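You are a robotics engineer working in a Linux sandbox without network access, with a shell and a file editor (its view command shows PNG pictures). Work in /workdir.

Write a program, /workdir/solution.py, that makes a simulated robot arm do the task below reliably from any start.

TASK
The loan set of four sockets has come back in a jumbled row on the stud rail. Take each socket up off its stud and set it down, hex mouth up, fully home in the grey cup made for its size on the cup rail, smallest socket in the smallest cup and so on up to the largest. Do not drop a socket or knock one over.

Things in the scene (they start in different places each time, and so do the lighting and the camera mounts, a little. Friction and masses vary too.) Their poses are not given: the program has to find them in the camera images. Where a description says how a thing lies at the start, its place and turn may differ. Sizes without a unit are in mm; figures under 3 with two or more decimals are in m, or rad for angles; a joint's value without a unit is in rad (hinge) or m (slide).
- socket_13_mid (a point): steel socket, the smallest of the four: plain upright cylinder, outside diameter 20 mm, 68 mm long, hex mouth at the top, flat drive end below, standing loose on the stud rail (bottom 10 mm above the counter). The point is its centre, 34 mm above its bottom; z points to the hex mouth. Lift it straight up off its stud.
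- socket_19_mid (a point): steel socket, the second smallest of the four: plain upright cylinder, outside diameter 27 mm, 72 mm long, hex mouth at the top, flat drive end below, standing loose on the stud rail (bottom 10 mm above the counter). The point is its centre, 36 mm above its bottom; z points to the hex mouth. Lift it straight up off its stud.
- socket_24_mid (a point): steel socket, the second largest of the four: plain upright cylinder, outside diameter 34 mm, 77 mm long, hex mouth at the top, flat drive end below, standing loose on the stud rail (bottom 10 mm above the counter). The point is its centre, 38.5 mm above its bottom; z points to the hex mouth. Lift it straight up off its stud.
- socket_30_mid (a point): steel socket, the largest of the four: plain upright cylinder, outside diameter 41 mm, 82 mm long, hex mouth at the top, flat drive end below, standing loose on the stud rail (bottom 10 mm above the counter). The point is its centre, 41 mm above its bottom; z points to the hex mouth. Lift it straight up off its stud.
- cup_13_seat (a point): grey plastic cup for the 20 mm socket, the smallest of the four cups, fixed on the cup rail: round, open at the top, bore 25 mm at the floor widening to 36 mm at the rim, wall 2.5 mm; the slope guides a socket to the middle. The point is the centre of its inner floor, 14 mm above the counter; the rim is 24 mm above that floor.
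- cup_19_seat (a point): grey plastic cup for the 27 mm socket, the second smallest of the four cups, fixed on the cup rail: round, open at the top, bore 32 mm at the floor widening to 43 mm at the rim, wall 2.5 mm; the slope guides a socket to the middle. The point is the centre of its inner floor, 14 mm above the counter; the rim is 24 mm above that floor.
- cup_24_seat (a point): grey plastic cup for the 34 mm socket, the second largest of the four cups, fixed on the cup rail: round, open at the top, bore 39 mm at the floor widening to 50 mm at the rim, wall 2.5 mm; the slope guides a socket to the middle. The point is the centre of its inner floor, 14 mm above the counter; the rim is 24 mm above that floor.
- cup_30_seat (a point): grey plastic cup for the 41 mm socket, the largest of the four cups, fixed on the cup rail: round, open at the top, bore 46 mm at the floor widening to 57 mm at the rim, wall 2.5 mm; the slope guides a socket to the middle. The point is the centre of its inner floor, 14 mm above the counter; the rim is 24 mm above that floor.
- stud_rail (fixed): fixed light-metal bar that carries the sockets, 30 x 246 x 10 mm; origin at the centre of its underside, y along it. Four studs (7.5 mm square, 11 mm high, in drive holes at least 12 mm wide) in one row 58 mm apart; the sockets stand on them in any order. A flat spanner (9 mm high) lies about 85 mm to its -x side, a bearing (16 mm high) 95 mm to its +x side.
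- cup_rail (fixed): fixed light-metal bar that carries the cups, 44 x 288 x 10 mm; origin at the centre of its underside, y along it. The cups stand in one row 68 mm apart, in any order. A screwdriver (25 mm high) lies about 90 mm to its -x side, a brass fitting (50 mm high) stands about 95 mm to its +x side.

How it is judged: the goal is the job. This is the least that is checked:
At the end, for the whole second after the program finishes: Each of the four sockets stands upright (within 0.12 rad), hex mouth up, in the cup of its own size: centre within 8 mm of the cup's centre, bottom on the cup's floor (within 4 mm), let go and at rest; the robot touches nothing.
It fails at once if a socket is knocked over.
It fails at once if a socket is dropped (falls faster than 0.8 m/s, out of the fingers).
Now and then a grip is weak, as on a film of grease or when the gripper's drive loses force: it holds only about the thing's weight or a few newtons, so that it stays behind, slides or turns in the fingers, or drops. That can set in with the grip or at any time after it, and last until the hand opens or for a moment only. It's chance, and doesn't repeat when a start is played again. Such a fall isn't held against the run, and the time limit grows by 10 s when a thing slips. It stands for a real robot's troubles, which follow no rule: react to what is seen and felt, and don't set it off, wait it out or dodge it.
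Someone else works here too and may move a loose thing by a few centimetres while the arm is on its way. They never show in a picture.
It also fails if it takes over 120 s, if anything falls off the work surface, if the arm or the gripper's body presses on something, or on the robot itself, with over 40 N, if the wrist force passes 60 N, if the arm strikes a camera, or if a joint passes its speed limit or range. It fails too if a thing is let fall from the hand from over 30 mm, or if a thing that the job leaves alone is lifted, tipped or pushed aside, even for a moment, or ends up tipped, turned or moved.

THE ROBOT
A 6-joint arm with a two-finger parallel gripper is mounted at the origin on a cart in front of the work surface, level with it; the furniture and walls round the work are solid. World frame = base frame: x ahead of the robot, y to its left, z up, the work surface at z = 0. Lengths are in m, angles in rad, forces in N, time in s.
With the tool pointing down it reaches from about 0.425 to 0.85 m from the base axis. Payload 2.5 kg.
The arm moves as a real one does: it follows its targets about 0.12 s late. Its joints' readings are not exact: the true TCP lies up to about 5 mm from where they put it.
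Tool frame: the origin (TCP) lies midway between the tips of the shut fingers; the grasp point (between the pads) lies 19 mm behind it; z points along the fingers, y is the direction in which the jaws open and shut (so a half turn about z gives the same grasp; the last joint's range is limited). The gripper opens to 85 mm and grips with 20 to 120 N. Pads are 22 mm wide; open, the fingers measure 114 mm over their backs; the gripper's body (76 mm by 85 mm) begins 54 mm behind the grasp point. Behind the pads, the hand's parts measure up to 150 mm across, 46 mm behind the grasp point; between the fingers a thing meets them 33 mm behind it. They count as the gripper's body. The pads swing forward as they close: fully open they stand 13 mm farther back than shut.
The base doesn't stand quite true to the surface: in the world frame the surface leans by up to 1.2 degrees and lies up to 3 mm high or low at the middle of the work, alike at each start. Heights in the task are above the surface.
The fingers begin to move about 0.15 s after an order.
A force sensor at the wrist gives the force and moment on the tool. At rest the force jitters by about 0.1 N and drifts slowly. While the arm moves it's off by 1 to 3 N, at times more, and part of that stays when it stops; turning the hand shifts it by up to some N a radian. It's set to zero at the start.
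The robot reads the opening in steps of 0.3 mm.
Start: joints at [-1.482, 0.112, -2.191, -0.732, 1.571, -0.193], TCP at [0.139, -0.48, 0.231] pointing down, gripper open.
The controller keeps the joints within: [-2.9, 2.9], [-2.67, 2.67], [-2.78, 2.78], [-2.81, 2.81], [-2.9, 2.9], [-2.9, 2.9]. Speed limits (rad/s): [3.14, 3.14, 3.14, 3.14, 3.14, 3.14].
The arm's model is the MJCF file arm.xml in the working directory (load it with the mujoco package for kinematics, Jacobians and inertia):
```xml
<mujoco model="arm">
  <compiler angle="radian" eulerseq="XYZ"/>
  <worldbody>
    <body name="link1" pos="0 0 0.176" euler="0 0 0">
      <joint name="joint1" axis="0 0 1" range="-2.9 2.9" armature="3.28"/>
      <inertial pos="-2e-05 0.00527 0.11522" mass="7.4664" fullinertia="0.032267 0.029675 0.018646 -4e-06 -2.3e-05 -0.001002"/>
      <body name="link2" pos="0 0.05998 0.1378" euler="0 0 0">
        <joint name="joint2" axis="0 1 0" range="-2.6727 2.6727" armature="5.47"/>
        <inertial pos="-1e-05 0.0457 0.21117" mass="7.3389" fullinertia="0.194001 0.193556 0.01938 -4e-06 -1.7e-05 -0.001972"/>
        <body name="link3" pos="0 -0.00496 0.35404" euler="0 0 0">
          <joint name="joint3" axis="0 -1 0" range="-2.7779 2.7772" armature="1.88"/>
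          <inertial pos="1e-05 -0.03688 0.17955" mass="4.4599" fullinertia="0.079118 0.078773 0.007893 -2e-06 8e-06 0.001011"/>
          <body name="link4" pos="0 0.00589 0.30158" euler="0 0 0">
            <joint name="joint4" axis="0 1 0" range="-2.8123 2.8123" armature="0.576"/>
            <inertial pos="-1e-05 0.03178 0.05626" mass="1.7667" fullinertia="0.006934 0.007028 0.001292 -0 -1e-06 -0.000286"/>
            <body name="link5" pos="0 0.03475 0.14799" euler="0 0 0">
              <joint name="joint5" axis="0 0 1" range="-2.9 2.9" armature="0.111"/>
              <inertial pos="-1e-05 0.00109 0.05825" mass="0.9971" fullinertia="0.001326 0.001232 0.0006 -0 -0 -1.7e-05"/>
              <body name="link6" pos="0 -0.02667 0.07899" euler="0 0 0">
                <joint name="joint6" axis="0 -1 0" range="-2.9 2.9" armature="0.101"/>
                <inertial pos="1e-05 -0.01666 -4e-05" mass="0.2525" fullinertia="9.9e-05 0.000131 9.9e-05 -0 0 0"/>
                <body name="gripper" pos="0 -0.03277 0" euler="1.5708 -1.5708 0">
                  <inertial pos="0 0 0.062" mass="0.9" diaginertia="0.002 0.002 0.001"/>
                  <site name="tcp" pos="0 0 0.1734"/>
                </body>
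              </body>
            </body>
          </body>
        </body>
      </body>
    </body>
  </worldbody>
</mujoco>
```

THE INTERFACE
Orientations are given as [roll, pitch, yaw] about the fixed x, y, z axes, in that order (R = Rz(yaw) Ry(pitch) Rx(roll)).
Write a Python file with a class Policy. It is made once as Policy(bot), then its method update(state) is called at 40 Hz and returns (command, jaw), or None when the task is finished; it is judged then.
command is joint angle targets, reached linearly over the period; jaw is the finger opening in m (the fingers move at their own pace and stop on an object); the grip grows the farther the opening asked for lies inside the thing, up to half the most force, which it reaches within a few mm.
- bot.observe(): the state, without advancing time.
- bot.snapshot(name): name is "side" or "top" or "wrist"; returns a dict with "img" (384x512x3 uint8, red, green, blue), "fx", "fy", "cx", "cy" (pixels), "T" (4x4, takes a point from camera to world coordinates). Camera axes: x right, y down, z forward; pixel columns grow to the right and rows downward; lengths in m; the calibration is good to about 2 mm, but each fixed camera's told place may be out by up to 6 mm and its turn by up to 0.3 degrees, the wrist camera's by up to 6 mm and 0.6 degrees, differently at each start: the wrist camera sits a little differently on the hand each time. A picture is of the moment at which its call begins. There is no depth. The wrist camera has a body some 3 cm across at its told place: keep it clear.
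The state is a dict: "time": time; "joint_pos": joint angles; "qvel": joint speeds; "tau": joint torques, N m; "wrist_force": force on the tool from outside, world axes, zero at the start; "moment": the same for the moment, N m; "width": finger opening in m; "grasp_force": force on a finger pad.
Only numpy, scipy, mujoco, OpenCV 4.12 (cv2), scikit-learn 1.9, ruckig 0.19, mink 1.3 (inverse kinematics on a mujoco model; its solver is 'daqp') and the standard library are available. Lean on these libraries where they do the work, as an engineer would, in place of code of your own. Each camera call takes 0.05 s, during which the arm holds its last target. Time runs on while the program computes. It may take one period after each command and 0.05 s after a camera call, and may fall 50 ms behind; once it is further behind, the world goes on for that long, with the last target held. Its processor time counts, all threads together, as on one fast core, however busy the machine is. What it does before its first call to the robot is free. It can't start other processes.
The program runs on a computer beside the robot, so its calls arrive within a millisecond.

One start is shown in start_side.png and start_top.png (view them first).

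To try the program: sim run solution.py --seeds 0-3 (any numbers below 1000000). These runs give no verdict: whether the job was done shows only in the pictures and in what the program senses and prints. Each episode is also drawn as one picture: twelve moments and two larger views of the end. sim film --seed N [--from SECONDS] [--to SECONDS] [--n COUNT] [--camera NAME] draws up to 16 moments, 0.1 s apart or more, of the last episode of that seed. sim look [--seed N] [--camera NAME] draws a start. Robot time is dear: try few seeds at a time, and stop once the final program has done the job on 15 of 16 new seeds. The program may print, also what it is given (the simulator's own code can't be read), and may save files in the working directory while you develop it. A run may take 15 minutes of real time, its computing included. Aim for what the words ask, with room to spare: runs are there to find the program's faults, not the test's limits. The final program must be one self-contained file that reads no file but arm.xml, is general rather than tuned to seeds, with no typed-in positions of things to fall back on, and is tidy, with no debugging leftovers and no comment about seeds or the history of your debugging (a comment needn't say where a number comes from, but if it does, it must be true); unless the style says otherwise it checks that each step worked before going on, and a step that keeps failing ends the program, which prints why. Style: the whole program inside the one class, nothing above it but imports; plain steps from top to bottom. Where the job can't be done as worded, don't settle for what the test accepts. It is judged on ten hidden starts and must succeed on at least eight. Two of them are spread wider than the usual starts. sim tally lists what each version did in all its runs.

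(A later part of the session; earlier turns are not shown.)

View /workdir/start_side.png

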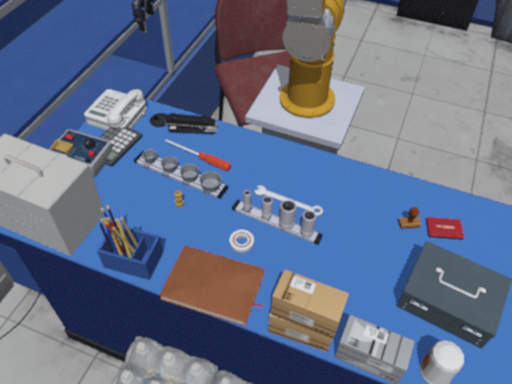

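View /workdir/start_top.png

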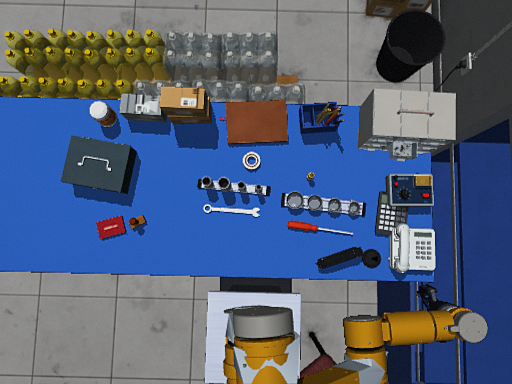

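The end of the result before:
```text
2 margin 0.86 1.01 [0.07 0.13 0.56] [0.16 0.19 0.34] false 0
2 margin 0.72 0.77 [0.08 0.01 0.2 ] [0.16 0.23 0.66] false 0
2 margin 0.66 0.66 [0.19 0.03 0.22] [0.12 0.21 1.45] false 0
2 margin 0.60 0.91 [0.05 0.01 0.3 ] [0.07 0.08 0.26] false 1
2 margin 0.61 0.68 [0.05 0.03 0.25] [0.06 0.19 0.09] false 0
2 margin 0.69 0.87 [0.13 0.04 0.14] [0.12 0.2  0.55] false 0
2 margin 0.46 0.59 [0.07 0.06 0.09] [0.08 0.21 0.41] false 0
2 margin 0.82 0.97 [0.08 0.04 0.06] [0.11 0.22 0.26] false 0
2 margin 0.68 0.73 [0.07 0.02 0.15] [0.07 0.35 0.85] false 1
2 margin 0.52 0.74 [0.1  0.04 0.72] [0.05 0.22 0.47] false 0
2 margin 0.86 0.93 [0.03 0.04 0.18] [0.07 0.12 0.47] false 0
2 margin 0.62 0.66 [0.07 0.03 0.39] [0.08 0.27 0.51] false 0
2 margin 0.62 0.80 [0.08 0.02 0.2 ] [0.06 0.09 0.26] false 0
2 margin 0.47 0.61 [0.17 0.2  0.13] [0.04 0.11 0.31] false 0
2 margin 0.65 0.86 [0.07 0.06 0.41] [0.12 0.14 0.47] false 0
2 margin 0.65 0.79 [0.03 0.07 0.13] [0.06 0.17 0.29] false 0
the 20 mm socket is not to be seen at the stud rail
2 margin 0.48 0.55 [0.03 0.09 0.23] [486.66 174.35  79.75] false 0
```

```bash
cd /workdir; awk 'length>100{print FILENAME": "FNR}' solution.py; sim run solution.py --seeds 104 | grep -v drawn; sim run solution.py --seeds 200-207
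```

```text
seed 104: ran (63.08 s, 1.4 s of it while the program computed)
  peaks (forces smoothed over 0.04 s; joint_speed as a share of its limit): {'wrist_N': 4.97, 'joint_speed': 0.65}
  printed:
    Done: all four sockets are seen standing in their cups.
1 run
seed 200: ran (64.77 s, 1.42 s of it while the program computed)
  peaks (forces smoothed over 0.04 s; joint_speed as a share of its limit): {'wrist_N': 6.32, 'joint_speed': 0.65}
  printed:
    Done: all four sockets are seen standing in their cups.
seed 201: ran (65.93 s, 1.57 s of it while the program computed)
  peaks (forces smoothed over 0.04 s; joint_speed as a share of its limit): {'wrist_N': 6.98, 'joint_speed': 0.65}
  printed:
    Done: all four sockets are seen standing in their cups.
seed 202: ran (64.02 s, 1.49 s of it while the program computed)
  peaks (forces smoothed over 0.04 s; joint_speed as a share of its limit): {'wrist_N': 6.78, 'joint_speed': 0.65}
  printed:
    Done: all four sockets are seen standing in their cups.
seed 203: ran (72.94 s, 1.47 s of it while the program computed)
  peaks (forces smoothed over 0.04 s; joint_speed as a share of its limit): {'wrist_N': 5.63, 'joint_speed': 0.65}
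  printed:
    The grip on the 34 mm socket did not hold.
    Done: all four sockets are seen standing in their cups.
seed 204: ran (66.52 s, 1.64 s of it while the program computed)
  peaks (forces smoothed over 0.04 s; joint_speed as a share of its limit): {'wrist_N': 6.78, 'joint_speed': 0.64}
  printed:
    Done: all four sockets are seen standing in their cups.
seed 205: ran (64.01 s, 1.38 s of it while the program computed)
  peaks (forces smoothed over 0.04 s; joint_speed as a share of its limit): {'wrist_N': 4.81, 'joint_speed': 0.64}
  printed:
    Done: all four sockets are seen standing in their cups.
seed 206: ran (64.07 s, 1.39 s of it while the program computed)
  peaks (forces smoothed over 0.04 s; joint_speed as a share of its limit): {'wrist_N': 6.23, 'joint_speed': 0.64}
  printed:
    Done: all four sockets are seen standing in their cups.
seed 207: ran (68.8 s, 1.3 s of it while the program computed)
  peaks (forces smoothed over 0.04 s; joint_speed as a share of its limit): {'wrist_N': 6.02, 'joint_speed': 0.64}
  printed:
    The grip on the 20 mm socket did not hold.
    Done: all four sockets are seen standing in their cups.
seed 200 drawn, picture: /workdir/pics/film_51_200.png
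seed 201 drawn, picture: /workdir/pics/film_51_201.png
seed 202 drawn, picture: /workdir/pics/film_51_202.png
seed 203 drawn, picture: /workdir/pics/film_51_203.png
seed 204 drawn, picture: /workdir/pics/film_51_204.png
seed 205 drawn, picture: /workdir/pics/film_51_205.png
seed 206 drawn, picture: /workdir/pics/film_51_206.png
seed 207 drawn, picture: /workdir/pics/film_51_207.png
8 run
```

```bash
cd /workdir; sim run solution.py --seeds 208-215 | grep -v drawn; python -c "
import cv2,glob,numpy as np
for n,S in enumerate((range(200,208),range(208,216))):
    o=[cv2.resize(cv2.imread(glob.glob(f'pics/film_*_{s}.png')[0])[675:],None,fx=.8,fy=.8,interpolation=cv2.INTER_AREA) for s in S]
    cv2.imwrite(f'm{n}.png',np.vstack([np.hstack(o[i:i+2]) for i in range(0,8,2)]))"; sim tally
```

View /workdir/m0.png

View /workdir/m1.png

```text
seed 208: ran (65.59 s, 1.49 s of it while the program computed)
  peaks (forces smoothed over 0.04 s; joint_speed as a share of its limit): {'wrist_N': 5.75, 'joint_speed': 0.64}
  printed:
    Done: all four sockets are seen standing in their cups.
seed 209: ran (63.6 s, 1.52 s of it while the program computed)
  peaks (forces smoothed over 0.04 s; joint_speed as a share of its limit): {'wrist_N': 5.74, 'joint_speed': 0.65}
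  printed:
    Done: all four sockets are seen standing in their cups.
seed 210: ran (67.76 s, 1.48 s of it while the program computed)
  peaks (forces smoothed over 0.04 s; joint_speed as a share of its limit): {'wrist_N': 6.38, 'joint_speed': 0.64}
  printed:
    The grip on the 27 mm socket did not hold.
    Done: all four sockets are seen standing in their cups.
seed 211: ran (64.59 s, 1.54 s of it while the program computed)
  peaks (forces smoothed over 0.04 s; joint_speed as a share of its limit): {'wrist_N': 5.05, 'joint_speed': 0.64}
  printed:
    Done: all four sockets are seen standing in their cups.
seed 212: ran (67.78 s, 1.38 s of it while the program computed)
  peaks (forces smoothed over 0.04 s; joint_speed as a share of its limit): {'wrist_N': 7.33, 'joint_speed': 0.64}
  printed:
    The grip on the 27 mm socket did not hold.
    Done: all four sockets are seen standing in their cups.
seed 213: ran (64.67 s, 1.37 s of it while the program computed)
  peaks (forces smoothed over 0.04 s; joint_speed as a share of its limit): {'wrist_N': 5.85, 'joint_speed': 0.64}
  printed:
    Done: all four sockets are seen standing in their cups.
seed 214: ran (64.88 s, 1.43 s of it while the program computed)
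  peaks (forces smoothed over 0.04 s; joint_speed as a share of its limit): {'wrist_N': 5.44, 'joint_speed': 0.65}
  printed:
    Done: all four sockets are seen standing in their cups.
seed 215: ran (68.16 s, 1.41 s of it while the program computed)
  peaks (forces smoothed over 0.04 s; joint_speed as a share of its limit): {'wrist_N': 5.34, 'joint_speed': 0.65}
  printed:
    The grip on the 20 mm socket did not hold.
    Done: all four sockets are seen standing in their cups.
8 run
versions 1-2: 6 runs
version 3, dev.py: 2 runs, on seeds 1-2; peak wrist force 6 N, highest fall 0 mm, largest shift of a thing to be left alone 0 mm
version 4, dev.py: 8 runs, on seeds 3-10; peak wrist force 16 N, highest fall 0 mm, largest shift of a thing to be left alone 0 mm
version 5, inj.py: 2 runs, on seeds 5-6; peak wrist force 5 N, highest fall 80 mm, largest shift of a thing to be left alone 0 mm
version 6, inj.py: 4 runs, on seeds 5-8; peak wrist force 17 N, highest fall 91 mm, largest shift of a thing to be left alone 0 mm
version 7, inj.py: 4 runs, on seeds 5-8; peak wrist force 23 N, highest fall 91 mm, largest shift of a thing to be left alone 0 mm
version 8, inj2.py: 1 runs, on seeds 11; peak wrist force 13 N, highest fall 0 mm, largest shift of a thing to be left alone 0 mm
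version 9, inj.py: 4 runs, on seeds 12-15; peak wrist force 25 N, highest fall 600 mm, largest shift of a thing to be left alone 1 mm
version 10, inj2.py: 1 runs, on seeds 15; peak wrist force 16 N, highest fall 0 mm, largest shift of a thing to be left alone 0 mm
version 11, inj3.py: 1 runs, on seeds 16; peak wrist force 5 N, highest fall 40 mm, largest shift of a thing to be left alone 0 mm
version 12, solution.py: 8 runs, on seeds 100-107; peak wrist force 6 N, highest fall 0 mm, largest shift of a thing to be left alone 0 mm
version 13, dev.py: 1 runs, on seeds 104; peak wrist force 2 N, highest fall 0 mm, largest shift of a thing to be left alone 0 mm
version 14, solution.py as it stands: 17 runs, on seeds 104,200-215; peak wrist force 7 N, highest fall 0 mm, largest shift of a thing to be left alone 0 mm
```

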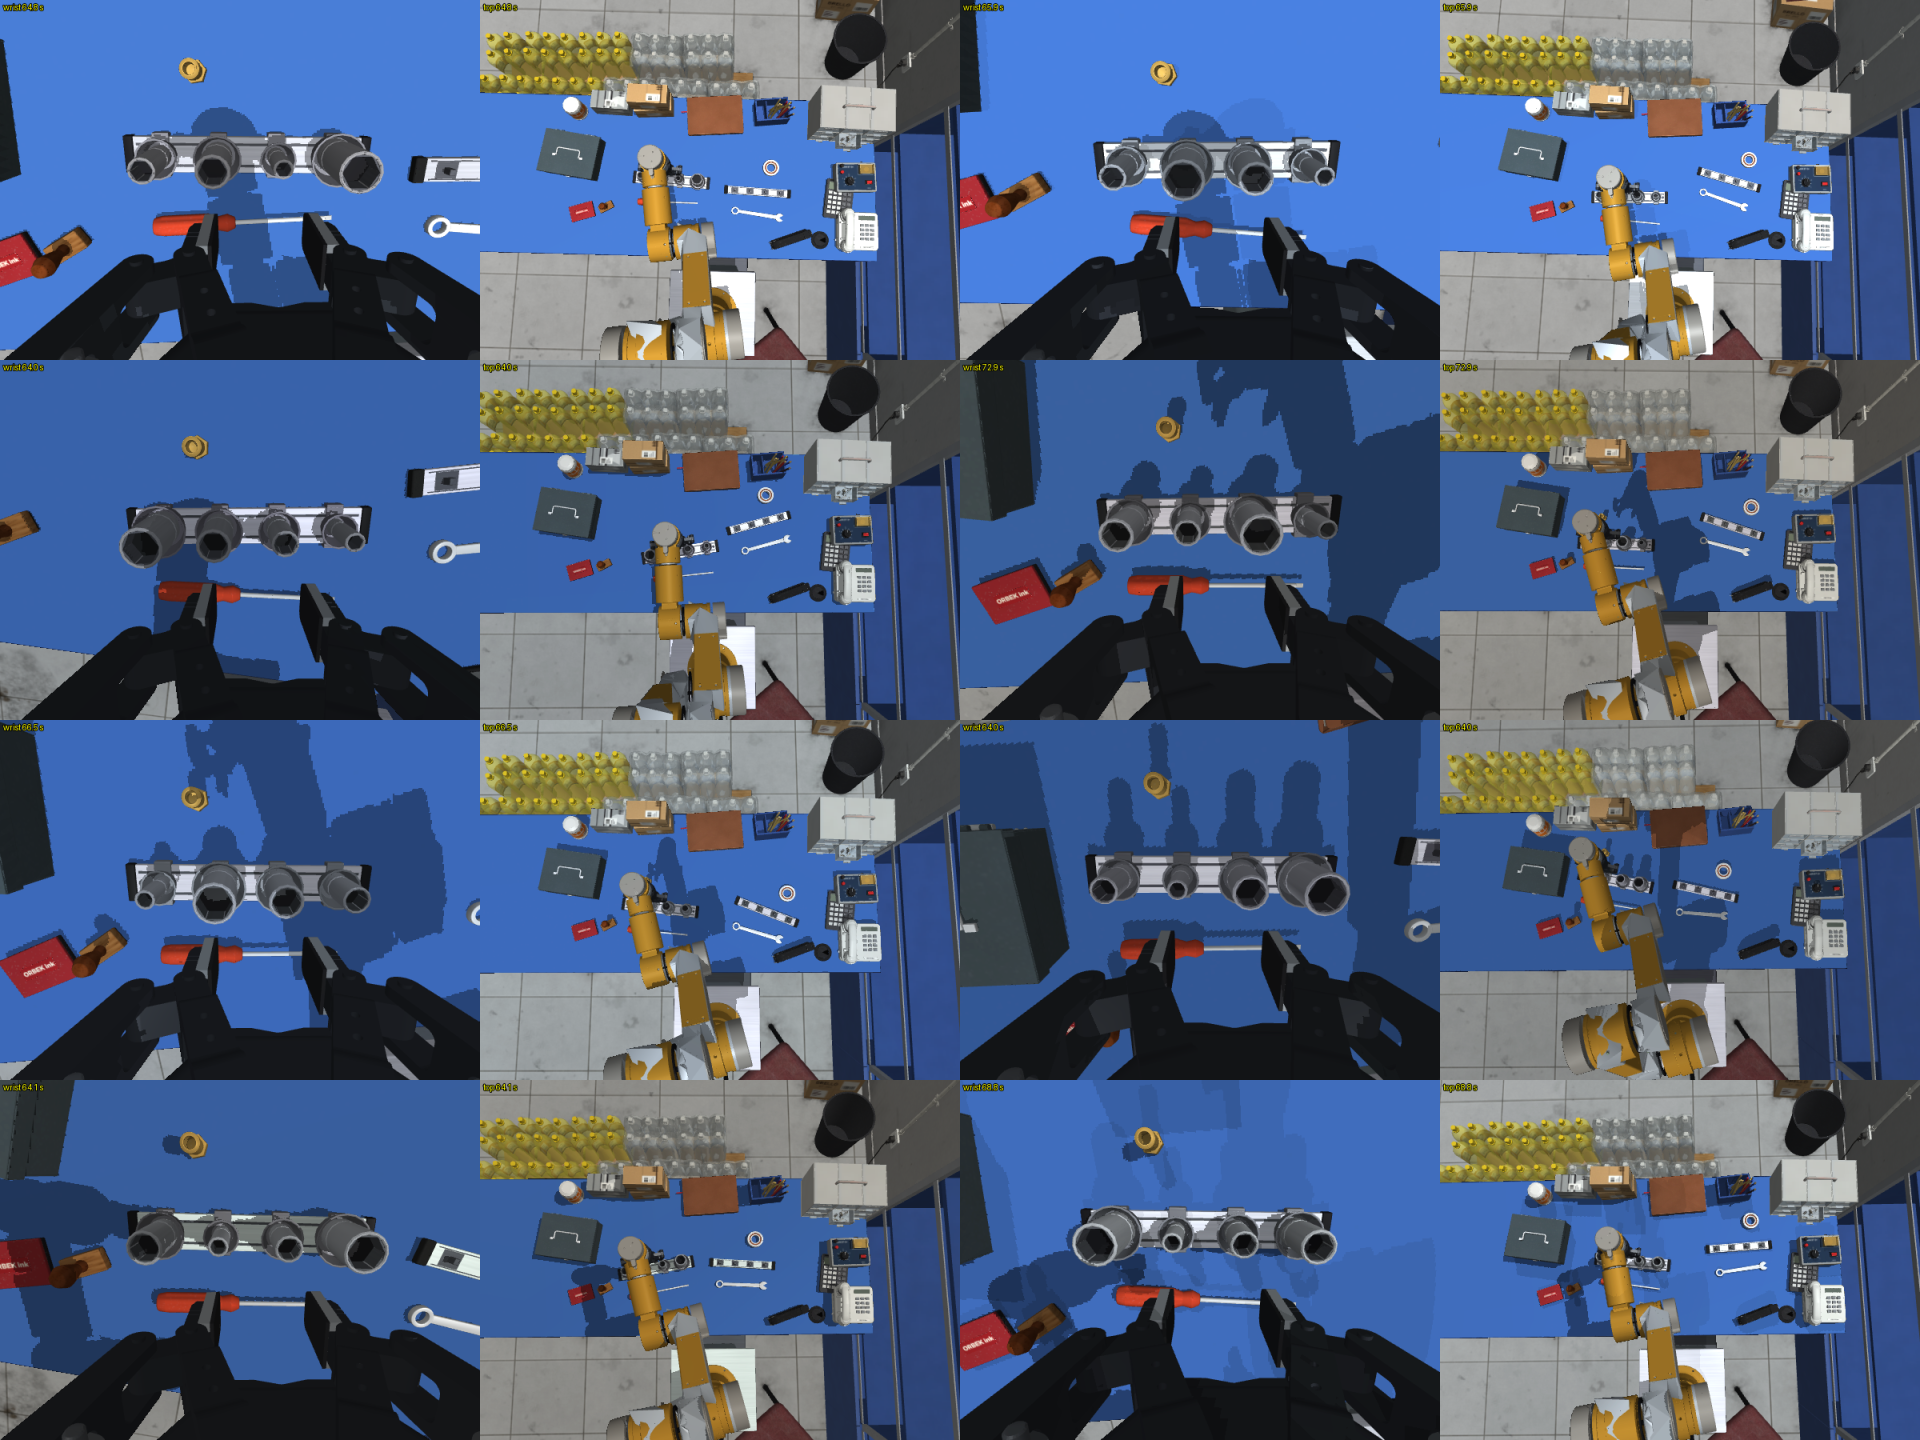

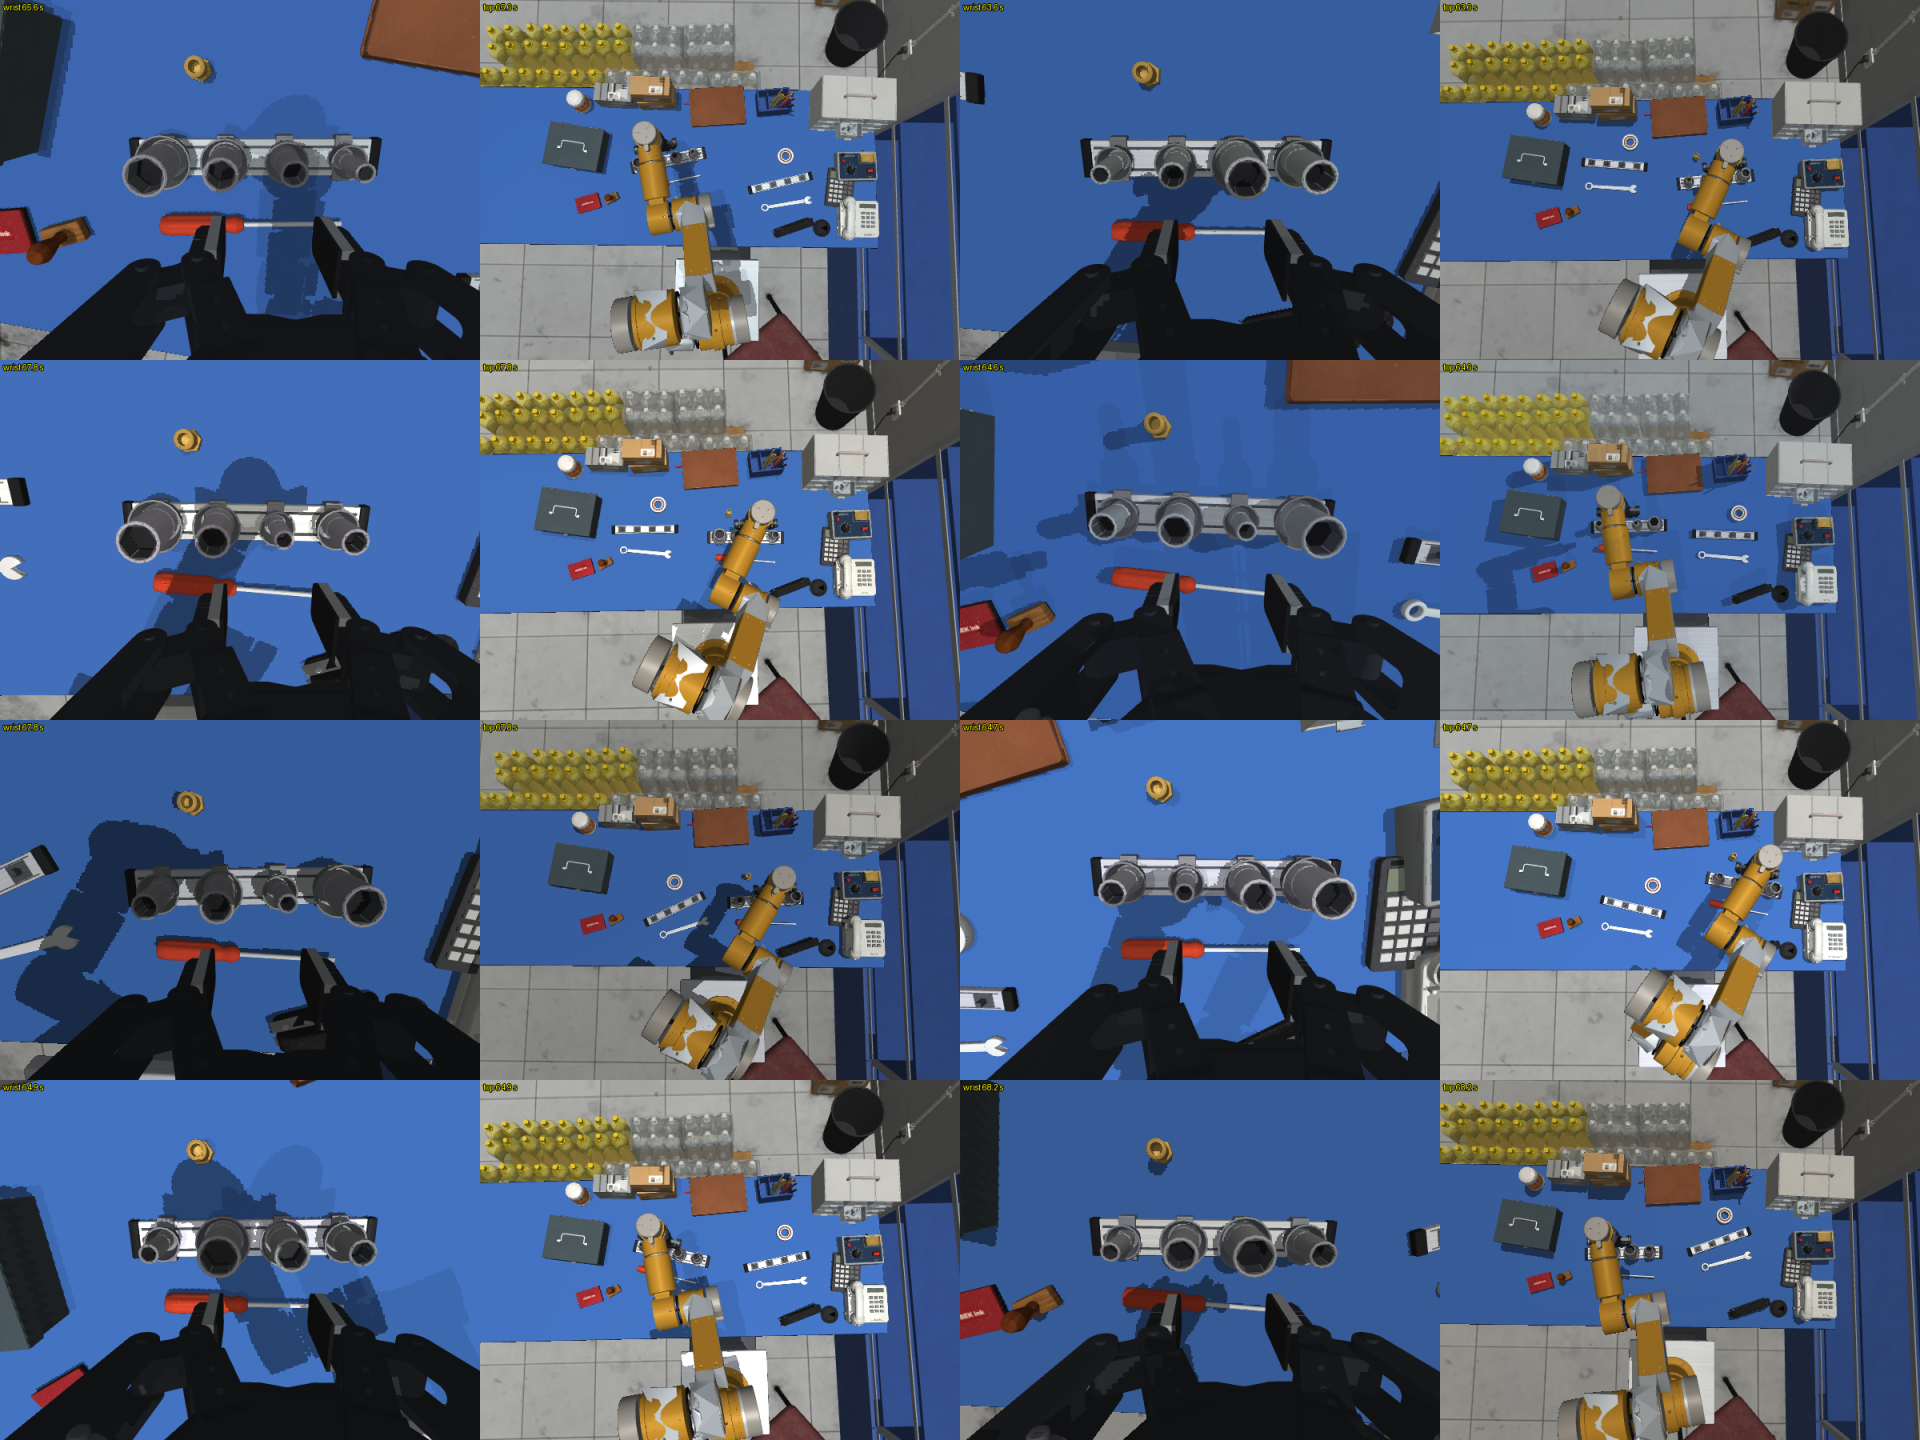

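```bash
cd /workdir; cat > rp.py <<'E'
import pickle,glob,numpy as np,cv2,solution
for f in sorted(glob.glob('d/log_*')):
    X=pickle.load(open(f,'rb'))
    if len(X)<6 or not X[5]: continue
    for v in X[0][1:7]: v['log']=np.log(np.ascontiguousarray(cv2.GaussianBlur(v['img'].astype(np.float32),(0,0),.6)[...,::2])+15)
    class B:
        def observe(s): return X[0][0]['st']
        def snapshot(s,n): return X[0][0]
    p=solution.Policy(B()); cup,stud=p.find_rails(); seq=[X[0][1:4],X[0][4:7]]+[c[1] for c in X[5]]*4; it=iter(seq)
    def lr(*a):
        return next(it); yield
    def su(k,c,a,room):
        g=p.lying_grip(k,c,a,room); print('  lying',np.round(c,3),round(a,2),'grip',g is not None,'spot',bool(g and p.free_spot(k,room,*g,a))); return True; yield
    p.look_round=lr; p.stand_up=su; list(p.survey(cup,stud,np.zeros(3))); k=X[5][0][0]; p.mouths[k]=X[5][0][2]; p.lost.add(k); print(f,k)
    try: list(p.recover(k)); print('  FALSE STANDING' if k not in p.lost else '',end='')
    except RuntimeError as e: print('  ',e)
E
python rp.py; mkdir -p scratch; mv base.py p0.py p1.py vis*.py prof.py mont.py tr.py dev.py inj*.py v1.py v2.py geo*.py ly*.py fp.py loc.py sep.py chk.py rp.py *.txt m*.png d scratch/; rm -rf __pycache__; ls; grep -n "print\|seed" solution.py; sim tally | tail -1
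```

```text
d/log_1799218126249.pkl 2
  lying [0.519 0.056 0.014] 1.2 grip True spot True
d/log_1799218176567.pkl 0
  FALSE STANDINGd/log_1799218470102.pkl 0
   the 20 mm socket is not to be found
d/log_1799218506060.pkl 3
  lying [ 0.587 -0.106  0.024] 0.1 grip True spot True
d/log_1799218509284.pkl 1
  lying [ 0.628 -0.053  0.014] 1.94 grip True spot True
d/log_1799218527667.pkl 2
  lying [0.623 0.014 0.015] 1.62 grip True spot True
d/log_1799218780468.pkl 3
   the 41 mm socket is not to be found
d/log_1799218860455.pkl 1
  lying [0.625 0.011 0.014] 0.05 grip True spot True
d/log_1799218865787.pkl 2
  lying [0.626 0.038 0.019] 0.68 grip True spot True
d/log_1799218872574.pkl 1
  lying [ 0.64  -0.004  0.015] 5.45 grip True spot True
arm.xml
pics
scratch
solution.py
start_side.png
start_top.png
64:            print(f"Stopped: {reason}.")
91:        print("Done: all four sockets are seen standing in their cups.")
110:            print(f"Lost {self.name(k)} on the way.")
132:                print(f"Did not see {self.name(k)} at the stud rail.")
152:            print(f"Did not see {self.name(k)} where it was.")
163:            print(f"The fingers met something at {self.name(k)}.")
175:        print(f"The grip on {self.name(k)} did not hold.")
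237:        print(f"Did not see {self.name(k)} home in its cup.")
246:        print(f"No room for the hand at {self.name(k)}: the others go first.")
288:        print(f"Found {self.name(k)} lying: {'standing it up' if lean else 'laying it clear'}.")
585:            print("The wrist pictures do not agree with each other.")
version 14, solution.py as it stands: 17 runs, on seeds 104,200-215; peak wrist force 7 N, highest fall 0 mm, largest shift of a thing to be left alone 0 mm
```

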